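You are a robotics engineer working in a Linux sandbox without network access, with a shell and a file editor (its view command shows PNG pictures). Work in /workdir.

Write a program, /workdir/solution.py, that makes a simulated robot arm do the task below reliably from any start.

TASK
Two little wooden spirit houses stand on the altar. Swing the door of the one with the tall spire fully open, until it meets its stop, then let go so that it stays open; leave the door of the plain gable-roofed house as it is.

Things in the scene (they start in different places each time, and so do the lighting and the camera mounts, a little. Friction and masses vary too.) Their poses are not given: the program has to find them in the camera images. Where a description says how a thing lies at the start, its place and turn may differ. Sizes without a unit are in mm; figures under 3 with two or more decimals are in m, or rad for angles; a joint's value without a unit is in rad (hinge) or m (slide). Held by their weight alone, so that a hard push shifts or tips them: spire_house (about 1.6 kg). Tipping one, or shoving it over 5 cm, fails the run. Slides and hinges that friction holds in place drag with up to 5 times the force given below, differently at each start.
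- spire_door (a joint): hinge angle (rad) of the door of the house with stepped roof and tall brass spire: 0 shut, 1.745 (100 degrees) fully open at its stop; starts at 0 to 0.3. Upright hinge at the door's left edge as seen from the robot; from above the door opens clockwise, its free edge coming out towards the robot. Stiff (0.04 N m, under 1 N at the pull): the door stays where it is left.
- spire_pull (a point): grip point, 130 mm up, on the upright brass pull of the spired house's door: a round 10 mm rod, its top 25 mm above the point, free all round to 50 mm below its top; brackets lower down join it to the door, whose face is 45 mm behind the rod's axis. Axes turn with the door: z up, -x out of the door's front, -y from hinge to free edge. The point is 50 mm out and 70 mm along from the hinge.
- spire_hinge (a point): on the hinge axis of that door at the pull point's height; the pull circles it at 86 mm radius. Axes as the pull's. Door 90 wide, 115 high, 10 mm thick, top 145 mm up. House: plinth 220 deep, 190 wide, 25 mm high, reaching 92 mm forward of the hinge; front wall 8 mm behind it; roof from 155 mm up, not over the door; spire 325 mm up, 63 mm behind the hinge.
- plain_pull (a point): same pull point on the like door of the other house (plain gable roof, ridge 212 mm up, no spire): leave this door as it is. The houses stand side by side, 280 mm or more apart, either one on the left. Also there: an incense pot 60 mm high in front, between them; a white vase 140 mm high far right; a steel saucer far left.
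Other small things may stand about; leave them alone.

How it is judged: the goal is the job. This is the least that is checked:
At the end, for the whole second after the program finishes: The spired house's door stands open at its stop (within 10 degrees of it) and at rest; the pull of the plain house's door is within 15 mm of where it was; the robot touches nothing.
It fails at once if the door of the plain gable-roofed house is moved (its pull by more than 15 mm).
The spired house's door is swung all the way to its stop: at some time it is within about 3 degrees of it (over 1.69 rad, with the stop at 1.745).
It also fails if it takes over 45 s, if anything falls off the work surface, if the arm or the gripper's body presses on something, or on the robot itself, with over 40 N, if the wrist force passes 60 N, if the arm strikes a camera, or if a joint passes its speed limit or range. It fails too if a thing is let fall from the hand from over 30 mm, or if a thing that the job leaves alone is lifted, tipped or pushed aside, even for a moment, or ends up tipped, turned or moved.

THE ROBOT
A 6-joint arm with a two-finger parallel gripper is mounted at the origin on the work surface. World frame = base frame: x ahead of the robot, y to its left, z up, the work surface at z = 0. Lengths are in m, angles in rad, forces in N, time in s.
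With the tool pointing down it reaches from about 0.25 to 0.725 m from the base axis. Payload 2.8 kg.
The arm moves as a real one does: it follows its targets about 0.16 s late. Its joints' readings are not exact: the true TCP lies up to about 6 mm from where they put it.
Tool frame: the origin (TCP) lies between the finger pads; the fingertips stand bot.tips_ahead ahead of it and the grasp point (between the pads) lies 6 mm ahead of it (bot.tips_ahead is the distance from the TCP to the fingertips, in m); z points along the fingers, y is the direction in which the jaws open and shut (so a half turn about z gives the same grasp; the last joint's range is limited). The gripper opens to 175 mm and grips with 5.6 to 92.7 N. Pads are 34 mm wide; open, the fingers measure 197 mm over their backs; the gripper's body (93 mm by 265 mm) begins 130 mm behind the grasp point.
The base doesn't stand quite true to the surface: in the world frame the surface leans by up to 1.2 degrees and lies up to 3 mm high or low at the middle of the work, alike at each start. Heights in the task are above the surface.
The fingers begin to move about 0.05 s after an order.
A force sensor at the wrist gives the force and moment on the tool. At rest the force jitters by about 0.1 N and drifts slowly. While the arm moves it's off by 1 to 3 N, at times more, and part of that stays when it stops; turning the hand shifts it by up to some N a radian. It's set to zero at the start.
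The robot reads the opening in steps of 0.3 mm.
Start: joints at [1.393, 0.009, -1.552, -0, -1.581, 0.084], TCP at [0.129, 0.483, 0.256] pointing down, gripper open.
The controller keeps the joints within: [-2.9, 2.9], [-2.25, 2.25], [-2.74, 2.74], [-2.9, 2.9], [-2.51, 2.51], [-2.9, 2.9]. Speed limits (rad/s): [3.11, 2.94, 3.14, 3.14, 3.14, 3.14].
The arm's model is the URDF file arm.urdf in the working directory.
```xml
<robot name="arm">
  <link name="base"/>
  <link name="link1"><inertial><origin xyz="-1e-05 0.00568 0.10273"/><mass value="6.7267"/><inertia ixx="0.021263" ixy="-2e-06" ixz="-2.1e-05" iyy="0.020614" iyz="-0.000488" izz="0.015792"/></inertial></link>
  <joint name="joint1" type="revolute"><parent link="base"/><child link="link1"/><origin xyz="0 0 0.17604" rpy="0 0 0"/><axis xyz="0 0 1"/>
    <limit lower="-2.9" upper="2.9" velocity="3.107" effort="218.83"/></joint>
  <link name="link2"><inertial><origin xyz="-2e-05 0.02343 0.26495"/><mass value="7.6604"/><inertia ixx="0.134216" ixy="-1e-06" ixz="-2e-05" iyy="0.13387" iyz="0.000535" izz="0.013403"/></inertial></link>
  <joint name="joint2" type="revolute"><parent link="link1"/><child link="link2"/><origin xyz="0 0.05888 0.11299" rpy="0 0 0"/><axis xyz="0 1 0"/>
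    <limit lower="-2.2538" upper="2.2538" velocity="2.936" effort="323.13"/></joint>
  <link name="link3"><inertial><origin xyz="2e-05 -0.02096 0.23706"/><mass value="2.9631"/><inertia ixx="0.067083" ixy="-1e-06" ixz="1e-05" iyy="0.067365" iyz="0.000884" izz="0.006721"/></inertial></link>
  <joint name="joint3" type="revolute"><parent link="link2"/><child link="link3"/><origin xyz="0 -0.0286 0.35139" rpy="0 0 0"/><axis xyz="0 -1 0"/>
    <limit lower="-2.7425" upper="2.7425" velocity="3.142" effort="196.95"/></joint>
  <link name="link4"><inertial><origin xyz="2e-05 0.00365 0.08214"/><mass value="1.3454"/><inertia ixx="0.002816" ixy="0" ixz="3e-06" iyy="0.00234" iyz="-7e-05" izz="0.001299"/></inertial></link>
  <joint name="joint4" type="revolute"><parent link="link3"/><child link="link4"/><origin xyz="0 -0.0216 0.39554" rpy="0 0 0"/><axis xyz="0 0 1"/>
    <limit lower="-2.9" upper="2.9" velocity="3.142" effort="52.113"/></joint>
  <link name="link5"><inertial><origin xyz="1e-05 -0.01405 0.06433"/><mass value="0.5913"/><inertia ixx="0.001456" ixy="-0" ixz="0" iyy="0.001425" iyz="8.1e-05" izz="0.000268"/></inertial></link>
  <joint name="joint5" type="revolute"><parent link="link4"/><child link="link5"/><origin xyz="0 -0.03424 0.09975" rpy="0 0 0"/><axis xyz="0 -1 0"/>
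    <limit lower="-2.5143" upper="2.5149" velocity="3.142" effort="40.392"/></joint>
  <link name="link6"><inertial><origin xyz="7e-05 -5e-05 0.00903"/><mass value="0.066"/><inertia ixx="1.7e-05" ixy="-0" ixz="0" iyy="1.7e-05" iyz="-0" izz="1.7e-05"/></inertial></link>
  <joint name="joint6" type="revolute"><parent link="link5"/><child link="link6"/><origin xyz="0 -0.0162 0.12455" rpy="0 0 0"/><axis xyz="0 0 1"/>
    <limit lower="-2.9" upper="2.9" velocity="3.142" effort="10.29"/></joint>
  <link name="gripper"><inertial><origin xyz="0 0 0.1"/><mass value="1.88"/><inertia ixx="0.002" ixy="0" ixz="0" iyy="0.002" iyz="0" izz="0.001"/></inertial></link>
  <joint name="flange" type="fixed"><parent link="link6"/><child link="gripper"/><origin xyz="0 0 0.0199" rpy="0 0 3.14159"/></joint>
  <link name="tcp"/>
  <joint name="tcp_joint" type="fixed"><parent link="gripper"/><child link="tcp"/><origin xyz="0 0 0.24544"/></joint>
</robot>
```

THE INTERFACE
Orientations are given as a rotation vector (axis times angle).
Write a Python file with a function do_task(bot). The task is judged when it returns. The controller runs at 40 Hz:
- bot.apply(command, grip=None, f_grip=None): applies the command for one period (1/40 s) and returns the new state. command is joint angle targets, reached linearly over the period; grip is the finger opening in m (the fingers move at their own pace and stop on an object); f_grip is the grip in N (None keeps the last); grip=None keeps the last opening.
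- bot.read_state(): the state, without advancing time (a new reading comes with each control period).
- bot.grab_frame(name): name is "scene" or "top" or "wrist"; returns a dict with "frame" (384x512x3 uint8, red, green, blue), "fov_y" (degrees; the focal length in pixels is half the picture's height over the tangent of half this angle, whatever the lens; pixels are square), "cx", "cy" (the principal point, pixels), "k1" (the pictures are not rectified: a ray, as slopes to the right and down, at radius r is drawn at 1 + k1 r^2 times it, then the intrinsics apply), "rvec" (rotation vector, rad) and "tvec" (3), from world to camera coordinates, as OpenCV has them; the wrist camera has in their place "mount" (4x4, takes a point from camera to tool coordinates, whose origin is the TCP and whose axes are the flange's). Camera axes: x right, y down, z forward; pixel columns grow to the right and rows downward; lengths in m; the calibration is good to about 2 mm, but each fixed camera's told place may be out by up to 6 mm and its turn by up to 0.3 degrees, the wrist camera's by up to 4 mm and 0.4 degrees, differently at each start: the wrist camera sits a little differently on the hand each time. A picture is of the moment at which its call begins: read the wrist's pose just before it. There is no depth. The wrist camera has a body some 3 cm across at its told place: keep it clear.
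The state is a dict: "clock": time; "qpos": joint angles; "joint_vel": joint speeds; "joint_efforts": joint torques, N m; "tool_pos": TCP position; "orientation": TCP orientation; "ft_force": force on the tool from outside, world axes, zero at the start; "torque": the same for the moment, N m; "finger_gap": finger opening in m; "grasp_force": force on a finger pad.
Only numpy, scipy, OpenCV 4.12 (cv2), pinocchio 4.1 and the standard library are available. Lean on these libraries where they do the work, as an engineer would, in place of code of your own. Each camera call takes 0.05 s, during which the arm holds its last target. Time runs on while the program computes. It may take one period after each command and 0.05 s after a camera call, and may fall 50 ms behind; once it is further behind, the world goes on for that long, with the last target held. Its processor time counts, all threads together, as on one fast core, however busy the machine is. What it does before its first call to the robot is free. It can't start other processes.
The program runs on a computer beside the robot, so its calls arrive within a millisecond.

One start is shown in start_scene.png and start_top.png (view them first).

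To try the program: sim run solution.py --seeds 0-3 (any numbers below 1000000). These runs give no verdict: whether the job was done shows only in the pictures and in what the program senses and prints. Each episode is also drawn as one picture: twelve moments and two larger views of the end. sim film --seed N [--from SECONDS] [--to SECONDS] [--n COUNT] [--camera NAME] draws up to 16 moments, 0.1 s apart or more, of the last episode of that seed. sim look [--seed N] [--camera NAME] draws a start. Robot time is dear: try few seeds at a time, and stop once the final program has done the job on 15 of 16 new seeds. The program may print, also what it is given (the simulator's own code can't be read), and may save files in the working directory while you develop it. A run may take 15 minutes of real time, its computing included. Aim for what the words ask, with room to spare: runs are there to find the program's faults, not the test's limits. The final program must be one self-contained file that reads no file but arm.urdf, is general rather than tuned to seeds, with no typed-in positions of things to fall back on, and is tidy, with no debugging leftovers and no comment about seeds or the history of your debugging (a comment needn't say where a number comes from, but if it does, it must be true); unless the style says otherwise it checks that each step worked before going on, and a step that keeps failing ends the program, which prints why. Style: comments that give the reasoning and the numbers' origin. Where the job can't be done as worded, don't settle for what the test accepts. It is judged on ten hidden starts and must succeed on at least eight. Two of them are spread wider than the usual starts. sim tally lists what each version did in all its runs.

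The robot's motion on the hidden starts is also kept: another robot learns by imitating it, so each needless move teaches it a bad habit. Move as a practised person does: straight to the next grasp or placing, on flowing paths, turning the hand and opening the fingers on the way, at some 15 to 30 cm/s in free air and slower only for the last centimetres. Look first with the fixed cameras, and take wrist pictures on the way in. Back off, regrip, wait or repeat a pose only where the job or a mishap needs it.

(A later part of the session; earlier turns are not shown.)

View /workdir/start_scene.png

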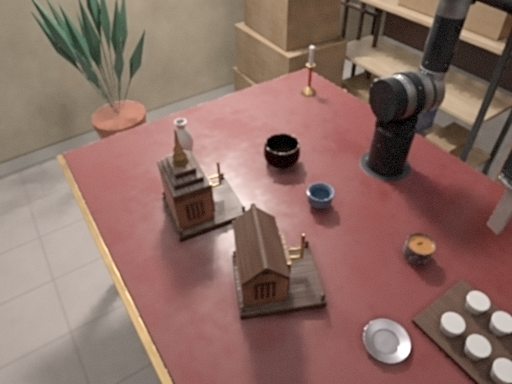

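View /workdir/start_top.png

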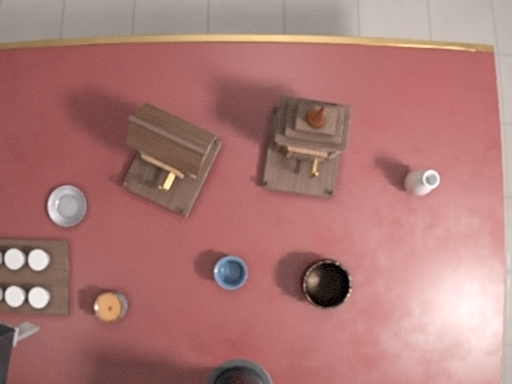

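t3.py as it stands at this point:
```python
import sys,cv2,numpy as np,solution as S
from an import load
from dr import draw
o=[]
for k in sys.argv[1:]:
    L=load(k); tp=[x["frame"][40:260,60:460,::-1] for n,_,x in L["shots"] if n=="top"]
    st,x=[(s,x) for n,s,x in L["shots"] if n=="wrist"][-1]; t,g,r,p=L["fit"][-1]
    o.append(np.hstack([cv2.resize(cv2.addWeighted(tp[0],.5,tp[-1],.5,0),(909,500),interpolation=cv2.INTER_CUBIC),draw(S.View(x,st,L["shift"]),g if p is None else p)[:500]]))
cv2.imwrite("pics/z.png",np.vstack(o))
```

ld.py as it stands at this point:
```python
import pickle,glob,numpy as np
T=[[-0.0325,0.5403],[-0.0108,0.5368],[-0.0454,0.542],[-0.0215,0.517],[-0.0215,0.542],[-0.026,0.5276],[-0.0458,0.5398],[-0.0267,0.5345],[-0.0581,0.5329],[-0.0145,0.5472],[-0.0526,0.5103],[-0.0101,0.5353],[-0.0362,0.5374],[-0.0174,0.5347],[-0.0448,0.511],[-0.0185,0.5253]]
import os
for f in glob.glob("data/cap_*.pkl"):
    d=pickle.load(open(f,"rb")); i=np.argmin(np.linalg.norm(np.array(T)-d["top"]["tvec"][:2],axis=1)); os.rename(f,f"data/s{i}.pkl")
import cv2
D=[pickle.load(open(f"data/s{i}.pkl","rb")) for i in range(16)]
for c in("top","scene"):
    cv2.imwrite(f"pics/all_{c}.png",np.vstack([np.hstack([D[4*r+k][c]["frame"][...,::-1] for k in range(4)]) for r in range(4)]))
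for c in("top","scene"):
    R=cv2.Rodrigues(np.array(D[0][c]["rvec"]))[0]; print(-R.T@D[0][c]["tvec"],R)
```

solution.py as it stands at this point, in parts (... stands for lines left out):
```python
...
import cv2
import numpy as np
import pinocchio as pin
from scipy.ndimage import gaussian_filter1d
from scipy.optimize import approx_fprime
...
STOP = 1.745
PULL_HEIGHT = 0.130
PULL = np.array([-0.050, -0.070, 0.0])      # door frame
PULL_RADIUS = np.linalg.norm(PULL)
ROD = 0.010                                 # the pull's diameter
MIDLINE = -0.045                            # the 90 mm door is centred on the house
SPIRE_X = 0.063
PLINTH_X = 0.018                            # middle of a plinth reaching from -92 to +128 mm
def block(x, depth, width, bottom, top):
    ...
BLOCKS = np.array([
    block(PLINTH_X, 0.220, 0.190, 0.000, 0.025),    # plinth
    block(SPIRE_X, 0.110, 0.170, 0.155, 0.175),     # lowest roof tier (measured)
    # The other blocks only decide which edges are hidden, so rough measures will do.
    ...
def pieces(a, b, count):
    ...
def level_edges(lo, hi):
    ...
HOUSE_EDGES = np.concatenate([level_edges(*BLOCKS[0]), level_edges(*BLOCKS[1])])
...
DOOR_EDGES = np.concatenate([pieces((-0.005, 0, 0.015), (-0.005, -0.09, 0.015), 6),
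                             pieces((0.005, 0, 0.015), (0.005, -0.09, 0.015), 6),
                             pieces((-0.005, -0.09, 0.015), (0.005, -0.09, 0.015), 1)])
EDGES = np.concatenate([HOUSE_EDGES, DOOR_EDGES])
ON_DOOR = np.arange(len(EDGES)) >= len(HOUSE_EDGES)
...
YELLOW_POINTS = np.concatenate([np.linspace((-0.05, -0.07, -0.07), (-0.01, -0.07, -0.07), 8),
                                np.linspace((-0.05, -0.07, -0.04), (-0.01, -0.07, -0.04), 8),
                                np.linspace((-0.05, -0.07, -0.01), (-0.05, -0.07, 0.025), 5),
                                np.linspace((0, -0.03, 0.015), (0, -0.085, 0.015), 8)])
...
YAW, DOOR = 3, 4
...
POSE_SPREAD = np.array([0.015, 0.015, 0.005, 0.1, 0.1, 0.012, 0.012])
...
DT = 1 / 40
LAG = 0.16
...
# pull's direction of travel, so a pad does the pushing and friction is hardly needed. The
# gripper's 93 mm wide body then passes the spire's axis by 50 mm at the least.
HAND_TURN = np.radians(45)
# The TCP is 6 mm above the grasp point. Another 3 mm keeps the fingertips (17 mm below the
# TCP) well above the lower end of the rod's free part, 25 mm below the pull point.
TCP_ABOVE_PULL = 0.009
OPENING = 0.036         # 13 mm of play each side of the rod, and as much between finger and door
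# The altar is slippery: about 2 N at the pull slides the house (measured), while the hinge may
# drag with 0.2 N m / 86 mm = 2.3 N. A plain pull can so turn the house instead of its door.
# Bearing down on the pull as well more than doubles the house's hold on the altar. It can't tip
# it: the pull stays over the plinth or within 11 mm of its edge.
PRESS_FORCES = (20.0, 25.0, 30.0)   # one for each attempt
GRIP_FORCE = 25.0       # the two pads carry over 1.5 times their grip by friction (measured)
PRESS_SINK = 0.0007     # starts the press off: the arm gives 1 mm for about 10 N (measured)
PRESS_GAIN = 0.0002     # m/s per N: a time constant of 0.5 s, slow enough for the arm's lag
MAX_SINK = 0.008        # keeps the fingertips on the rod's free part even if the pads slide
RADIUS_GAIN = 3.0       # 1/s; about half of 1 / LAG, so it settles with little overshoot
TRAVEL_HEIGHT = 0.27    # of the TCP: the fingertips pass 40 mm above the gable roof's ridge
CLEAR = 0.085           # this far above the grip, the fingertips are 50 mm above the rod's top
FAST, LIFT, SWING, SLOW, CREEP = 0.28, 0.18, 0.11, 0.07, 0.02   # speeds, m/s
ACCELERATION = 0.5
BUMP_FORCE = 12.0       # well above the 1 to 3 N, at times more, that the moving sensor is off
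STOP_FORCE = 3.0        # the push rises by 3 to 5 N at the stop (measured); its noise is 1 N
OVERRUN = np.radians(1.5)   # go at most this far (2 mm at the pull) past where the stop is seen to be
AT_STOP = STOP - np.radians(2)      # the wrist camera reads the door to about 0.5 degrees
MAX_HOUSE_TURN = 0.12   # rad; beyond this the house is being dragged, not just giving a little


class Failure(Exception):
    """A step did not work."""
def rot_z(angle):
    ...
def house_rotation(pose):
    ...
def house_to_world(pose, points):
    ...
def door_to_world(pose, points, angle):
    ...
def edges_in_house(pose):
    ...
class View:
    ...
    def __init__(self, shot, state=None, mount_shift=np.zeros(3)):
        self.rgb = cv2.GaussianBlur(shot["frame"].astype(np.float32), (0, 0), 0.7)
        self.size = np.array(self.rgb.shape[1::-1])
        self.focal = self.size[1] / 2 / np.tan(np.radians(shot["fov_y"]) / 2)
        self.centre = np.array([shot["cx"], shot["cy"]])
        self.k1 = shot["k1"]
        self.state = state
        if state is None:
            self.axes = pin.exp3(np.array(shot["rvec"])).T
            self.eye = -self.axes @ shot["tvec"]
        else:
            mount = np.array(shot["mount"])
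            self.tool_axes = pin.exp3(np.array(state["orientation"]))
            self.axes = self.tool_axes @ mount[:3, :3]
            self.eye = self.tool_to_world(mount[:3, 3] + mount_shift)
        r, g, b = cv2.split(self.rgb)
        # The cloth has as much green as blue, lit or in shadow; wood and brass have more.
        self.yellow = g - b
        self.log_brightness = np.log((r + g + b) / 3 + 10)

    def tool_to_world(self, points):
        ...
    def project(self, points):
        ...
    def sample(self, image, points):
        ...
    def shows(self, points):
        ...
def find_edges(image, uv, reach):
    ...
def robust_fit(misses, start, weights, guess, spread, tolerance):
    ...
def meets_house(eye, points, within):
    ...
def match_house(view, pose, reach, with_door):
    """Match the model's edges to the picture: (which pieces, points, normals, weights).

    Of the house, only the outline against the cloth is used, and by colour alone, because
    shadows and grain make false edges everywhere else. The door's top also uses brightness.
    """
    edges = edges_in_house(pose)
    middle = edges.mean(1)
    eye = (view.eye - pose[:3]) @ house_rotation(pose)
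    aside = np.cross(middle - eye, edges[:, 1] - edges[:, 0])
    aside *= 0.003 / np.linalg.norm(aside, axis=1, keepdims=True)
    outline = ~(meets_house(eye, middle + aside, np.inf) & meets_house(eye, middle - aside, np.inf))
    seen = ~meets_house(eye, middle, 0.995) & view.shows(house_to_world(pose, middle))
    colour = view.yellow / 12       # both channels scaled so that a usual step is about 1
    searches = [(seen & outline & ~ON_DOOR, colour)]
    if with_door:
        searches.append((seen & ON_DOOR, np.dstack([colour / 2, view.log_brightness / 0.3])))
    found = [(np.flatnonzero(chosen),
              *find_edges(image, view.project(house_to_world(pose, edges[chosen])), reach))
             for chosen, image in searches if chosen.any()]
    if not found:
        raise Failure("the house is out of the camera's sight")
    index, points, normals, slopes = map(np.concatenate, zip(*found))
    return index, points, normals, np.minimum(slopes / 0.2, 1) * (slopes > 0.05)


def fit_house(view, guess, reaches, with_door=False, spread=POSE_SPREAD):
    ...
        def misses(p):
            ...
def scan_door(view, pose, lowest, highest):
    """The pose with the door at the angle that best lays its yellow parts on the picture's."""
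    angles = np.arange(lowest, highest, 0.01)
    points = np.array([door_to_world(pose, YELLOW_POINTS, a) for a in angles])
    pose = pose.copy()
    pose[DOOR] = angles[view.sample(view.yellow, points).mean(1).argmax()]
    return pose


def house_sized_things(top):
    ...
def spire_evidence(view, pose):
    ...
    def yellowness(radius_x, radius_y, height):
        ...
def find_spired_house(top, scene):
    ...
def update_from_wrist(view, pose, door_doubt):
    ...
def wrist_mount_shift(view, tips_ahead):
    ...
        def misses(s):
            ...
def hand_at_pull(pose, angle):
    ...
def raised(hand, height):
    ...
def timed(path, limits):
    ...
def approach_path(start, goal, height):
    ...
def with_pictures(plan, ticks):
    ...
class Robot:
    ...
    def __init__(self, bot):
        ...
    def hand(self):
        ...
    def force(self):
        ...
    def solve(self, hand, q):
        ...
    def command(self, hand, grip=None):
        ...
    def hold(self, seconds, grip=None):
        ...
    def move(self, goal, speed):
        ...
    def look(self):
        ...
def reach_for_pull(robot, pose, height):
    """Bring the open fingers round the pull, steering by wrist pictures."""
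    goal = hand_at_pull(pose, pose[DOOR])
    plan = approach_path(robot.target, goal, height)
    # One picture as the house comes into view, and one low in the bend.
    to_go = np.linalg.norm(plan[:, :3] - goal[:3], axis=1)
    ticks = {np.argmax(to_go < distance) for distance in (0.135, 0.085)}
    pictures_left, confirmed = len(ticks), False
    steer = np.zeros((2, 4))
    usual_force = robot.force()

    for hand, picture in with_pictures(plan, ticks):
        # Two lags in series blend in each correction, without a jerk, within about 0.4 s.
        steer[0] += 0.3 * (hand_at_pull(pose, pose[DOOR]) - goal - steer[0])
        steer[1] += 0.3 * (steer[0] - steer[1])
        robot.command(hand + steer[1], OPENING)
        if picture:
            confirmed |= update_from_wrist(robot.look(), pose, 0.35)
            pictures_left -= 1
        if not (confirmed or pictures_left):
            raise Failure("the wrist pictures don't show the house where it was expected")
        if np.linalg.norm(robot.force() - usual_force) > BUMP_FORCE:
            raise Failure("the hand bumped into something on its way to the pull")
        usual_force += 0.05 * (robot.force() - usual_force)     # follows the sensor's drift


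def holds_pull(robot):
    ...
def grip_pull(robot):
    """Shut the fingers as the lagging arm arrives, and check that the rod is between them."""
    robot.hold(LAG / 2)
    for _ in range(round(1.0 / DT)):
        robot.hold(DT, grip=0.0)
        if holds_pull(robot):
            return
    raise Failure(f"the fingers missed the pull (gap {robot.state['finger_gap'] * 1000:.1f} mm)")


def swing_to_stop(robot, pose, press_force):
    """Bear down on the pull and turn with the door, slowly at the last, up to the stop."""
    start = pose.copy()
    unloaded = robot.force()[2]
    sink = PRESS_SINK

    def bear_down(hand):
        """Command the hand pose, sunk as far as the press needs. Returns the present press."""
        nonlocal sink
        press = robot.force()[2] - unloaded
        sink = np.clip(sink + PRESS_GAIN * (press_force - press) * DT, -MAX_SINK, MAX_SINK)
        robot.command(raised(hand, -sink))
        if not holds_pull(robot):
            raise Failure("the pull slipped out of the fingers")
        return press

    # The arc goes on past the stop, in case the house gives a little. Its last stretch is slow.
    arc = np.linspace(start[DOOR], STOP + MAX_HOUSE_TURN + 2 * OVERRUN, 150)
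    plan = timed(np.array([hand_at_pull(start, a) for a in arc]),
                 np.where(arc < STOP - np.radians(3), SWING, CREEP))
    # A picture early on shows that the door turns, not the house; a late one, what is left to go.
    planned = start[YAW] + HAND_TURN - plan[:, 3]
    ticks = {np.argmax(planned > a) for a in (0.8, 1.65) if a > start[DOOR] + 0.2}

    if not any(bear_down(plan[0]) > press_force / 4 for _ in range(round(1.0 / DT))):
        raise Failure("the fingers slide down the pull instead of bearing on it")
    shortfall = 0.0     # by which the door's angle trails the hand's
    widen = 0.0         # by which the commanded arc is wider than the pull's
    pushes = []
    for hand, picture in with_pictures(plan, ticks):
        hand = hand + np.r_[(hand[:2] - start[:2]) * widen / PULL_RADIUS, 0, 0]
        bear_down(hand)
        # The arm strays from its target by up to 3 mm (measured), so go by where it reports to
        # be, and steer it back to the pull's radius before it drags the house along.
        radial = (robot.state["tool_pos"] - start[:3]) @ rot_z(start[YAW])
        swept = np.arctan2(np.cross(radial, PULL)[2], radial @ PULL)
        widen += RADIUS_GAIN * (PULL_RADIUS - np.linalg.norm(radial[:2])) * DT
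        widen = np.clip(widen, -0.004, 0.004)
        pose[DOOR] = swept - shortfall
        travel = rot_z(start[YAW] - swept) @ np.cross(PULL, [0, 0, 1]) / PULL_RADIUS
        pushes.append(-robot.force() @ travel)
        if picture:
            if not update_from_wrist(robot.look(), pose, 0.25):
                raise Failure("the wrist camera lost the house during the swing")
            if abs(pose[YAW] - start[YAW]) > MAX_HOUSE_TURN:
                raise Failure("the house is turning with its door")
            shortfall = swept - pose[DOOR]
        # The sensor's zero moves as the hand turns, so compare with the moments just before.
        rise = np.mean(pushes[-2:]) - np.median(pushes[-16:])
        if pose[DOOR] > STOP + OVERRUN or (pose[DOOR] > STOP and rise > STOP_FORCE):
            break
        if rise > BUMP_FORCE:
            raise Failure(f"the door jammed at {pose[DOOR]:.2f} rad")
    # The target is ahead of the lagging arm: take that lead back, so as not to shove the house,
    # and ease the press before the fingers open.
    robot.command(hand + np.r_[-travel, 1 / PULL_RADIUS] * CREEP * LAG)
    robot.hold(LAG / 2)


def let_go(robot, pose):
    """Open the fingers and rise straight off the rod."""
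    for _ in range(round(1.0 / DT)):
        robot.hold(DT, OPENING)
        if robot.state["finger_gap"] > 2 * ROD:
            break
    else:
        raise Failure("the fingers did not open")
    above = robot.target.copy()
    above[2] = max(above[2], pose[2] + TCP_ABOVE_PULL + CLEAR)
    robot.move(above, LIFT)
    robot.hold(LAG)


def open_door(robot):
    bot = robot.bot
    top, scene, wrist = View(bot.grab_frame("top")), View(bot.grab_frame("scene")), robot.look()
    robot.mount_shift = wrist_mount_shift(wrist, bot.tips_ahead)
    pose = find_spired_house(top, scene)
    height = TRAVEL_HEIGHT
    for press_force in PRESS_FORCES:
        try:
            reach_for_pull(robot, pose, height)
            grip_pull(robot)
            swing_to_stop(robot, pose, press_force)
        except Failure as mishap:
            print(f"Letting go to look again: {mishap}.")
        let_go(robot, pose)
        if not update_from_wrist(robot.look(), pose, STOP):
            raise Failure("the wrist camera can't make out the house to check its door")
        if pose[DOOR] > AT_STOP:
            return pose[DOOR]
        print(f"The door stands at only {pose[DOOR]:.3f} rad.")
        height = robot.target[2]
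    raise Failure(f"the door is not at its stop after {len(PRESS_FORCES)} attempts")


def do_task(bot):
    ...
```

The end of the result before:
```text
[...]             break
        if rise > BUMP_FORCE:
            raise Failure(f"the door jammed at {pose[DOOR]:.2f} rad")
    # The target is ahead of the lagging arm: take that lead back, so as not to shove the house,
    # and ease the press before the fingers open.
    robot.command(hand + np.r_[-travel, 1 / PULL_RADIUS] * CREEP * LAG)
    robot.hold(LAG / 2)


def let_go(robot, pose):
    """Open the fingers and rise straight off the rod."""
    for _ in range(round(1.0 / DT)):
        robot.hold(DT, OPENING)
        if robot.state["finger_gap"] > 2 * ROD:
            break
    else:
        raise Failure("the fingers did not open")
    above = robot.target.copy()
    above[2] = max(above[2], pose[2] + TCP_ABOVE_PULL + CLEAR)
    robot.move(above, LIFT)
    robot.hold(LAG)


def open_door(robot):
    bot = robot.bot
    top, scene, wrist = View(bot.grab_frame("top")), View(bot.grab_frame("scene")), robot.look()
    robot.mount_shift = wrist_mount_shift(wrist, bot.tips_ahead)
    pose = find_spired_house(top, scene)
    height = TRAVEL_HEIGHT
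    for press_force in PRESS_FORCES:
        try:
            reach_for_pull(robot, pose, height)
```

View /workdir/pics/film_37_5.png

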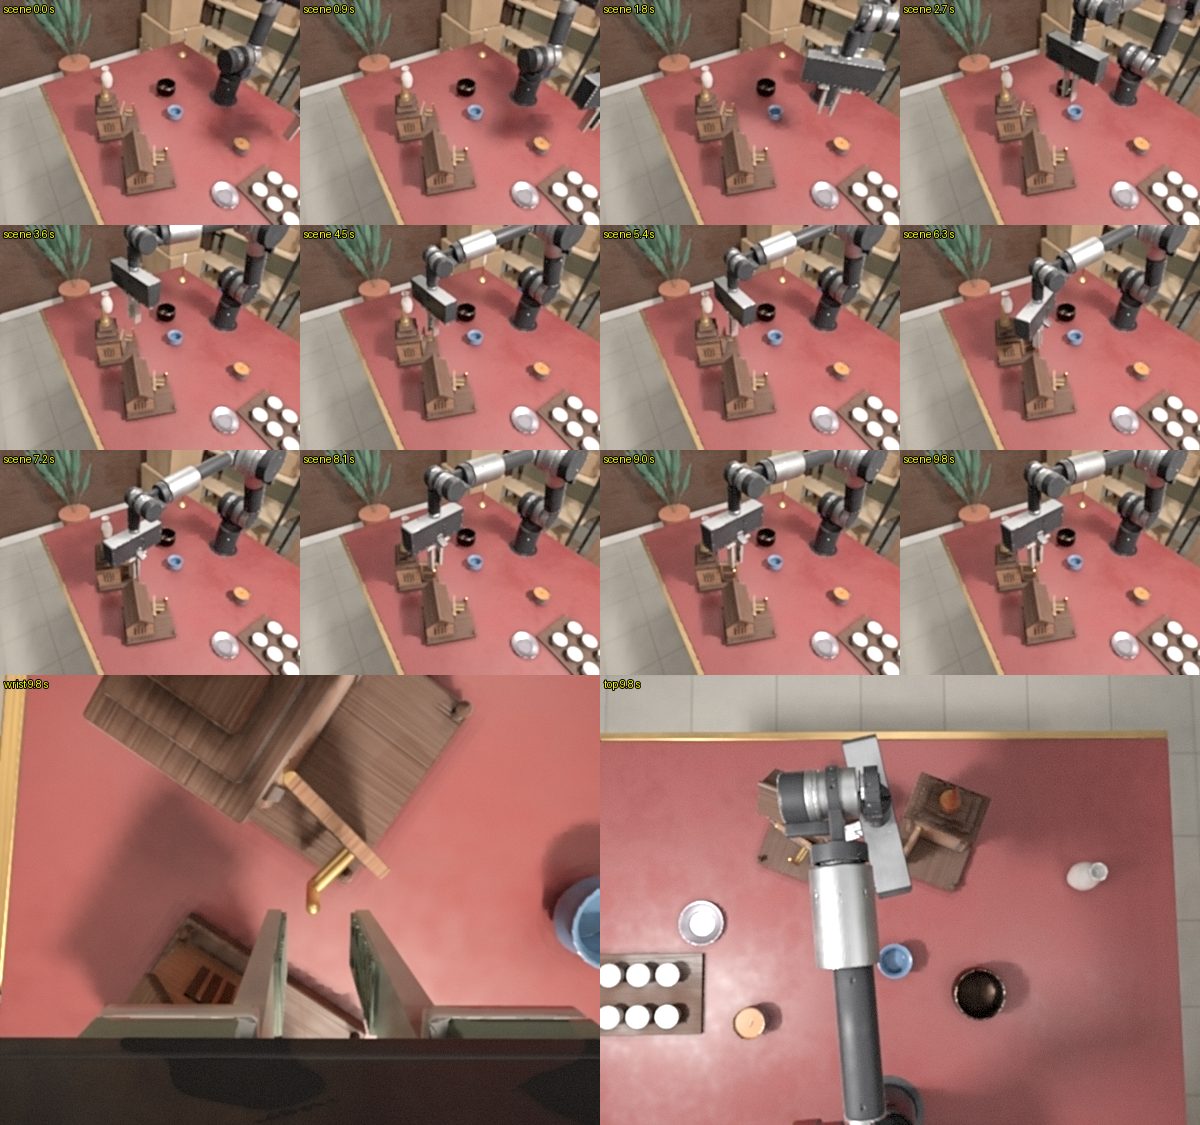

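```bash
cd /workdir; python3 - <<'E'
s=open("solution.py").read()
def rep(a,b):
    global s
    assert a in s,a
    s=s.replace(a,b)
rep("OVERRUN = np.radians(1.5)   # go at most this far (2 mm at the pull) past where the stop is seen to be","OVERRUN = np.radians(2.5)           # if no stop is felt, go this far (4 mm) past where it is seen")
rep("carry over 1.5","carry about 1.5")
rep("about 2 N at the pull slides the house (measured), while the hinge may\n# drag with 0.2 N m / 86 mm = 2.3 N. A plain pull can so turn","2 to 3 N at the pull slide the house (measured), while the hinge may\n# drag with 0.2 N m / 86 mm = 2.3 N. So a plain pull can turn")
rep('''        if np.linalg.norm(robot.force() - usual_force) > BUMP_FORCE:
            raise Failure("the hand bumped into something on its way to the pull")''','''        # Only the descent, after the last picture, comes near anything.
        if not pictures_left and np.linalg.norm(robot.force() - usual_force) > BUMP_FORCE:
            robot.command(robot.hand())     # take back the target's lead over the lagging arm
            raise Failure("the hand bumped into something on its way down to the pull")''')
rep("    robot.hold(LAG / 2)\n    for _ in range(round(1.0 / DT)):\n        robot.hold(DT, grip=0.0)","    for _ in range(round(1.0 / DT)):\n        robot.hold(DT, grip=0.0)")
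rep("STOP + MAX_HOUSE_TURN + 2 * OVERRUN","STOP + MAX_HOUSE_TURN + OVERRUN")
rep("def open_door(robot):\n",'def open_door(robot):\n    """Do the job. Returns the angle at which the door is seen at the end."""\n')
open("solution.py","w").write(s)
E
awk 'length>100{print FILENAME": "FNR}' solution.py; sim run solution.py --seeds 100-107
```

```text
seed 100: ran (9.17 s)
  peaks (forces smoothed over 0.04 s; joint_speed as a share of its limit): {'wrist_N': 26.16, 'joint_speed': 0.44}
  printed:
    Done: the door is seen at 1.744 rad; its stop is at 1.745 rad.
seed 101: ran (10.22 s)
  peaks (forces smoothed over 0.04 s; joint_speed as a share of its limit): {'wrist_N': 27.11, 'joint_speed': 0.44}
  printed:
    Done: the door is seen at 1.750 rad; its stop is at 1.745 rad.
seed 102: ran (8.95 s, 0.05 s of it while the program computed)
  peaks (forces smoothed over 0.04 s; joint_speed as a share of its limit): {'wrist_N': 30.86, 'joint_speed': 0.48}
  printed:
    Done: the door is seen at 1.754 rad; its stop is at 1.745 rad.
seed 103: ran (10.55 s)
  peaks (forces smoothed over 0.04 s; joint_speed as a share of its limit): {'wrist_N': 26.76, 'joint_speed': 0.46}
  printed:
    Done: the door is seen at 1.746 rad; its stop is at 1.745 rad.
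seed 104: ran (8.77 s)
  peaks (forces smoothed over 0.04 s; joint_speed as a share of its limit): {'wrist_N': 30.66, 'joint_speed': 0.46}
  printed:
    Done: the door is seen at 1.747 rad; its stop is at 1.745 rad.
seed 105: ran (9.17 s)
  peaks (forces smoothed over 0.04 s; joint_speed as a share of its limit): {'wrist_N': 28.18, 'joint_speed': 0.46}
  printed:
    Giving up: the wrist camera can't make out the house to check its door.
seed 106: ran (10.6 s)
  peaks (forces smoothed over 0.04 s; joint_speed as a share of its limit): {'wrist_N': 26.22, 'joint_speed': 0.44}
  printed:
    Done: the door is seen at 1.748 rad; its stop is at 1.745 rad.
seed 107: ran (9.27 s)
  peaks (forces smoothed over 0.04 s; joint_speed as a share of its limit): {'wrist_N': 25.83, 'joint_speed': 0.46}
  printed:
    Done: the door is seen at 1.751 rad; its stop is at 1.745 rad.
seed 100 drawn, picture: /workdir/pics/film_46_100.png
seed 101 drawn, picture: /workdir/pics/film_46_101.png
seed 102 drawn, picture: /workdir/pics/film_46_102.png
seed 103 drawn, picture: /workdir/pics/film_46_103.png
seed 104 drawn, picture: /workdir/pics/film_46_104.png
seed 105 drawn, picture: /workdir/pics/film_46_105.png
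seed 106 drawn, picture: /workdir/pics/film_46_106.png
seed 107 drawn, picture: /workdir/pics/film_46_107.png
8 run
```

View /workdir/pics/film_46_105.png

```bash
cd /workdir; cat solution.py tail.py > dev.py; sim run dev.py --seeds 105 | tee out; k=$(grep -oP 'log \K\d+' out); python3 an.py q $k; python3 t3.py $k
```

View /workdir/pics/z.png

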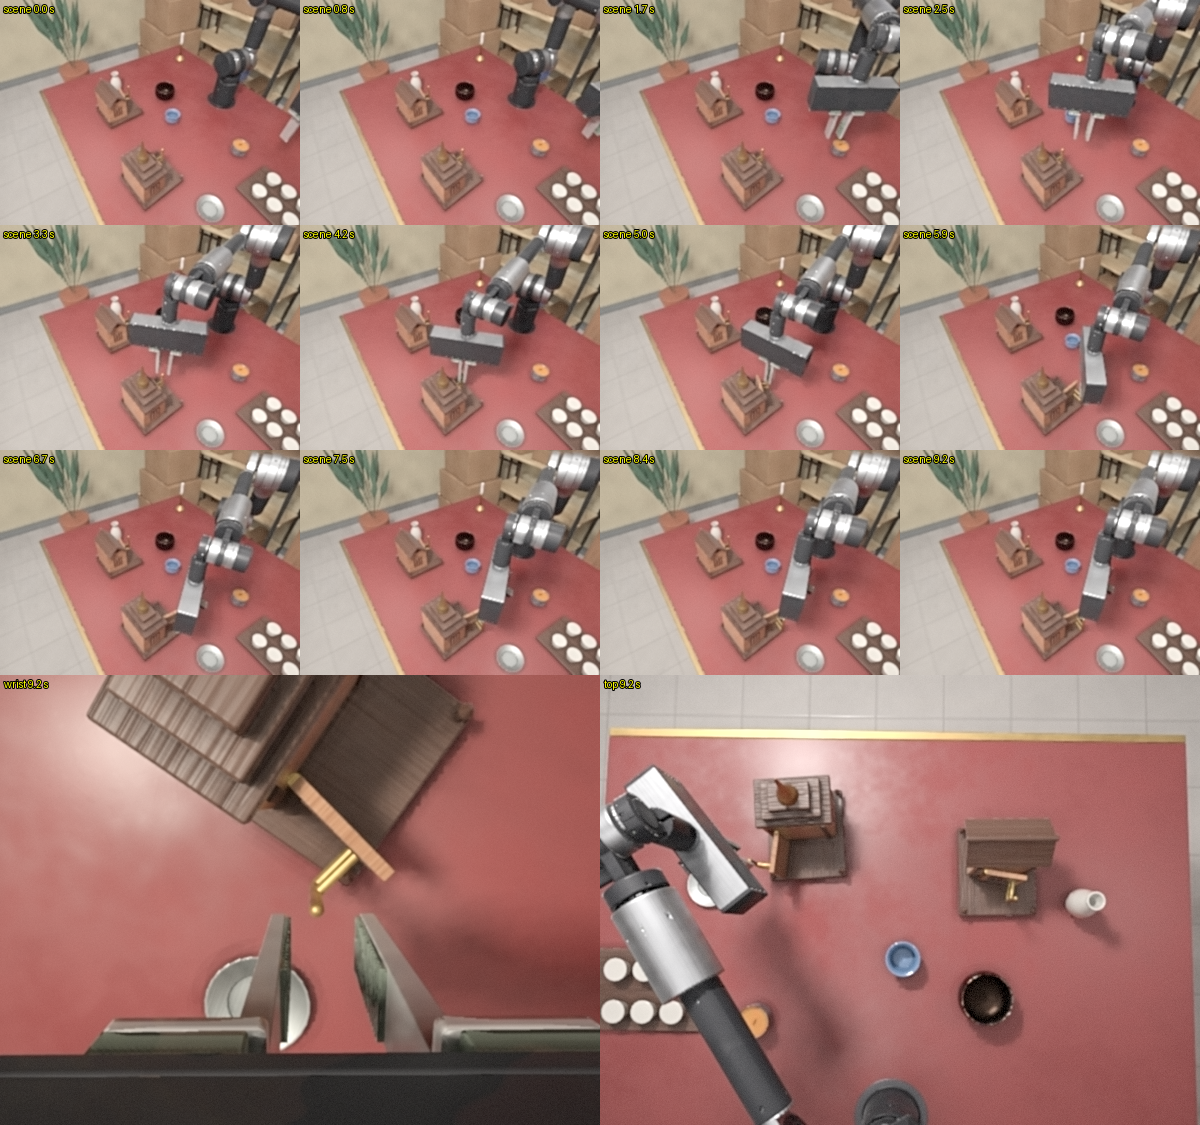

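```text
seed 105: ran (9.27 s)
  peaks (forces smoothed over 0.04 s; joint_speed as a share of its limit): {'wrist_N': 28.18, 'joint_speed': 0.46}
  printed:
    Giving up: the wrist camera can't make out the house to check its door.
    log 10629
seed 105 drawn, picture: /workdir/pics/film_47_105.png
1 run
== 10629 shift [-1.4656 -3.3394  1.2759]
   2.45 [ 0.6686  0.2602  0.1292  0.0873  0.0768 -0.0023  0.0087] share 0.94 guess door 0.020
   2.9 [0.6683 0.2596 0.1256 0.0873 0.0793 0.0041 0.0166] share 0.97 guess door 0.077
   5.12 [0.6696 0.2595 0.128  0.081  0.5846 0.0076 0.0204] share 0.83 guess door 0.581
   5.88 [0.67   0.2594 0.1268 0.0906 1.4801 0.0106 0.0232] share 0.83 guess door 1.485
   7.83 None share 0.28 guess door 1.763
   top [0.6782 0.2729 0.13   0.065  0.02  ] house moved (top cam) mm/mrad [-0.1 -2.   4.5]
   gaps [(2.45, 0.075), (2.9, 0.075), (5.12, 0.075), (5.88, 0.075)] t0 0.175 end 7.825
```

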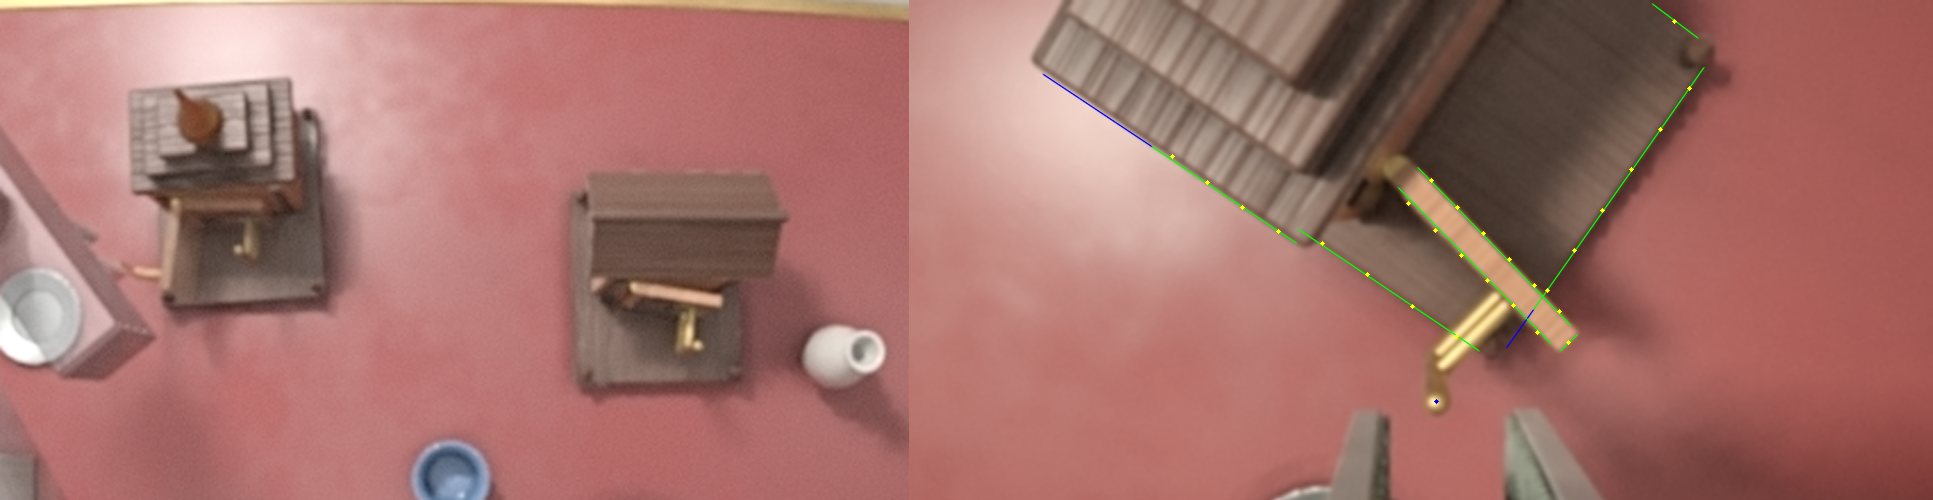

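```bash
cd /workdir; cp solution.py v1.py; cat > bench.py <<'E'
import glob,pickle,sys,importlib,numpy as np,time
C=[]
for f in sorted(glob.glob("data/log_*")):
    L=pickle.load(open(f,"rb")); W=[(s,x) for n,s,x in L["shots"] if n=="wrist"][1:]
    for i,((s,x),(t,g,r,p)) in enumerate(zip(W,L["fit"])): C.append((f[9:-4],i,s,x,L["shift"],g if p is None else p))
def glare(x,rng,p):
    im=x["frame"].astype(np.float32); yy,xx=np.mgrid[:384,:512]; c=rng.uniform([120,0],[450,220])
    a=.8*np.exp(-((xx-c[0])**2+(yy-c[1])**2)/2/70**2)[...,None]
    return dict(x,frame=(im*(1-a)+a*np.array([250,235,222])).astype(np.uint8))
for name in sys.argv[1:]:
  S=importlib.import_module(name)
  for gl in (0,1):
    rng=np.random.default_rng(0); E=[];bad={};wrong={};sh=[];t0=time.process_time();n=0
    for k,i,s,x,shift,ref in C:
        for j in range(6):
            v=S.View(glare(x,rng,ref) if gl else x,s,shift)
            p=ref.copy(); p[:5]+=rng.uniform(-1,1,5)*[.013,.013,.006,.03,.1]*(1 if i<1 else .4)*(j>0); p[4]=max(p[4],0); n+=1
            if i<1: p[5:]=0
            if not S.update_from_wrist(v,p,.35): bad[k,i]=bad.get((k,i),0)+1; continue
            e=np.linalg.norm((S.hand_at_pull(p,p[4])-S.hand_at_pull(ref,ref[4]))[:2]); E.append([e*1e3,abs(p[4]-ref[4])*1e3,abs(p[2]-ref[2])*1e3])
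            if e>.005: wrong[k,i]=round(e*1e3)
    print(name,"glare",gl,n,"rejected",sum(bad.values()),bad,"wrong",wrong,"\n   pull mm/door mrad/z 50,95,100:",np.percentile(E,[50,95,100],axis=0).T.round(1).tolist(),"ms",round((time.process_time()-t0)/n*1e3))
E
python3 - <<'E'
s=open("v1.py").read()
a=s.replace("        self.log_brightness =","        self.redness = (r - g) / (r + g + b + 30)\n        self.log_brightness =")
for n,k in(("v2",.12),("v3",.06)):
    open(n+".py","w").write(a.replace("[(seen & outline & ~ON_DOOR, colour)]","[(seen & outline & ~ON_DOOR, colour - view.redness / %g)]"%k))
open("v4.py","w").write(a.replace("[(seen & outline & ~ON_DOOR, colour)]","[(seen & outline & ~ON_DOOR, np.dstack([colour, view.redness / .1]))]"))
E
OMP_NUM_THREADS=1; for v in v1 v2 v3 v4; do python3 bench.py $v > b_$v & done; wait; cat b_v?
```

```text
v1 glare 0 252 rejected 4 {('10629', 4): 4} wrong {('10629', 4): 9} 
   pull mm/door mrad/z 50,95,100: [[0.1, 0.7, 8.7], [1.1, 12.0, 105.8], [0.2, 0.7, 3.3]] ms 22
v1 glare 1 252 rejected 15 {('10629', 4): 6, ('10783', 2): 3, ('14511', 1): 1, ('21458', 7): 2, ('25973', 4): 1, ('45838', 4): 2} wrong {('10783', 2): 9, ('14511', 0): 7, ('14511', 4): 6, ('25973', 4): 10} 
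   pull mm/door mrad/z 50,95,100: [[0.2, 2.4, 11.5], [2.9, 20.5, 161.8], [0.4, 2.1, 9.3]] ms 34
v2 glare 0 252 rejected 0 {} wrong {('14511', 0): 11} 
   pull mm/door mrad/z 50,95,100: [[0.4, 2.4, 11.2], [3.2, 22.5, 143.9], [1.0, 3.2, 4.2]] ms 23
v2 glare 1 252 rejected 0 {} wrong {('14511', 0): 11, ('21458', 7): 8} 
   pull mm/door mrad/z 50,95,100: [[0.4, 2.2, 11.3], [3.7, 19.2, 152.5], [0.9, 2.7, 3.9]] ms 37
v3 glare 0 252 rejected 0 {} wrong {('14511', 0): 11} 
   pull mm/door mrad/z 50,95,100: [[0.4, 2.4, 11.3], [6.0, 21.5, 145.3], [1.2, 4.0, 4.9]] ms 24
v3 glare 1 252 rejected 0 {} wrong {('14511', 0): 11, ('21458', 7): 7} 
   pull mm/door mrad/z 50,95,100: [[0.5, 2.1, 11.3], [4.8, 22.4, 148.3], [1.1, 3.5, 4.1]] ms 39
v4 glare 0 252 rejected 0 {} wrong {('14511', 0): 11} 
   pull mm/door mrad/z 50,95,100: [[0.3, 2.4, 11.2], [3.7, 20.1, 145.2], [1.1, 3.4, 4.1]] ms 24
v4 glare 1 252 rejected 3 {('10629', 4): 2, ('21458', 7): 1} wrong {('14511', 0): 9, ('21458', 7): 8, ('25973', 4): 8} 
   pull mm/door mrad/z 50,95,100: [[0.4, 2.3, 10.9], [4.2, 26.0, 155.9], [1.0, 3.2, 10.0]] ms 37
```

```bash
cd /workdir; python3 - <<'E'
s=open("v1.py").read()
def rep(a,b):
    global s
    assert a in s,a
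    s=s.replace(a,b)
rep("        self.log_brightness =","        # Under glare that difference fades, but the cloth is still the redder.\n        self.redness = (r - g) / (r + g + b + 30)\n        self.log_brightness =")
rep('''    colour = view.yellow / 12       # both channels scaled so that a usual step is about 1
    searches = [(seen & outline & ~ON_DOOR, colour)]''','''    # Each channel is scaled so that its usual step at an edge is about 1.
    searches = [(seen & outline & ~ON_DOOR, view.yellow / 12 - view.redness / 0.12)]''')
rep("np.dstack([colour / 2,","np.dstack([view.yellow / 24,")
rep('''    pose = pose.copy()
    pose[DOOR] = angles[view.sample(view.yellow, points).mean(1).argmax()]''','''    # The parts are thin. Taking off the surroundings' level (some 12 mm each way) keeps the
    # broad, equally yellow front wall from attracting them.
    blur = 0.012 * view.focal / np.linalg.norm(view.eye - pose[:3])
    thin = view.yellow - cv2.blur(view.yellow, (2 * round(blur) + 1,) * 2)
    pose = pose.copy()
    pose[DOOR] = angles[view.sample(thin, points).mean(1).argmax()]''')
rep("blur = 0.012","radius = 0.012"); rep("round(blur)","round(radius)")
open("v5.py","w").write(s)
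E
cat > t4.py <<'E'
import glob,pickle,numpy as np,v5 as S,v1
np.set_printoptions(precision=3,suppress=True,linewidth=200)
for f in sorted(glob.glob("data/log_*")):
    L=pickle.load(open(f,"rb")); W=[(s,x) for n,s,x in L["shots"] if n=="wrist"][1:]; o=[]
    for (s,x),(t,g,r,p) in zip(W,L["fit"]):
        q=g.copy(); S.update_from_wrist(S.View(x,s,L["shift"]),q,.35); o.append(q[4])
    T=[S.View(x) for n,s,x in L["shots"][:2]]
    print(f[9:-4],"top",round(S.find_spired_house(*T)[4],2),np.array(o))
for i in range(16):
    d=pickle.load(open(f"data/s{i}.pkl","rb")); a=S.find_spired_house(S.View(d["top"]),S.View(d["scene"])); b=v1.find_spired_house(S.View(d["top"]),S.View(d["scene"])); print(i,a[:5],(a-b)[[0,1,3,4]])
E
export OMP_NUM_THREADS=1; python3 bench.py v5 & python3 t4.py; wait
```

```text
10629 top 0.04 [0.057 0.077 0.592 1.479 1.769]
10783 top 0.0 [-0.029  0.004  0.285]
14511 top 0.09 [-0.023  0.129  0.586  1.454  1.754]
21458 top 0.0 [0.022 0.016 0.579 1.177 1.267 1.265 1.467 1.739]
21510 top 0.13 [0.144 0.148 0.559 1.424 1.745]
25973 top 0.27 [0.268 0.288 0.564 1.45  1.746]
32497 top 0.27 [0.25 0.26 0.17]
45373 top 0.22 [0.179 0.185 0.261]
45838 top 0.01 [0.013 0.018 0.543 1.457 1.744]
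0 [ 0.566  0.276  0.13  -0.214  0.26 ] [-0.001  0.001  0.    -0.02 ]
1 [ 0.604 -0.206  0.13  -0.026  0.   ] [-0.002  0.     0.005  0.   ]
2 [ 0.621  0.271  0.13  -0.536  0.22 ] [ 0.001  0.    -0.     0.01 ]
3 [ 0.578 -0.098  0.13  -0.213  0.   ] [-0.001  0.     0.007  0.   ]
4 [ 0.612  0.252  0.13  -0.159  0.12 ] [-0.001 -0.    -0.002  0.01 ]
5 [ 0.679 -0.075  0.13  -0.368  0.27 ] [-0.001  0.     0.008  0.01 ]
6 [ 0.619  0.248  0.13  -0.198  0.01 ] [-0.    0.   -0.    0.01]
7 [ 0.589 -0.014  0.13   0.06   0.1  ] [ 0.001 -0.    -0.004  0.02 ]
8 [0.567 0.324 0.13  0.205 0.09 ] [-0.002 -0.001 -0.005 -0.01 ]
9 [ 0.683 -0.104  0.13   0.565  0.09 ] [-0.001  0.002  0.007  0.   ]
10 [ 0.64   0.239  0.13  -0.333  0.26 ] [-0.001  0.     0.009  0.   ]
11 [0.502 0.316 0.13  0.107 0.15 ] [-0.001  0.     0.002  0.   ]
12 [ 0.672 -0.147  0.13   0.077  0.2  ] [0.001 0.    0.    0.02 ]
13 [ 0.614  0.017  0.13  -0.284  0.27 ] [0.    0.    0.007 0.01 ]
14 [ 0.687 -0.049  0.13   0.285  0.09 ] [-0.002  0.001  0.01  -0.01 ]
15 [ 0.637  0.308  0.13  -0.496  0.32 ] [-0.    -0.002 -0.004  0.02 ]
v5 glare 0 252 rejected 0 {} wrong {('14511', 0): 11} 
   pull mm/door mrad/z 50,95,100: [[0.4, 2.4, 11.2], [3.1, 22.4, 143.9], [1.0, 3.2, 4.2]] ms 23
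v5 glare 1 252 rejected 0 {} wrong {('14511', 0): 11, ('21458', 7): 8} 
   pull mm/door mrad/z 50,95,100: [[0.4, 2.2, 11.3], [3.6, 19.5, 152.5], [0.9, 2.7, 3.7]] ms 39
```

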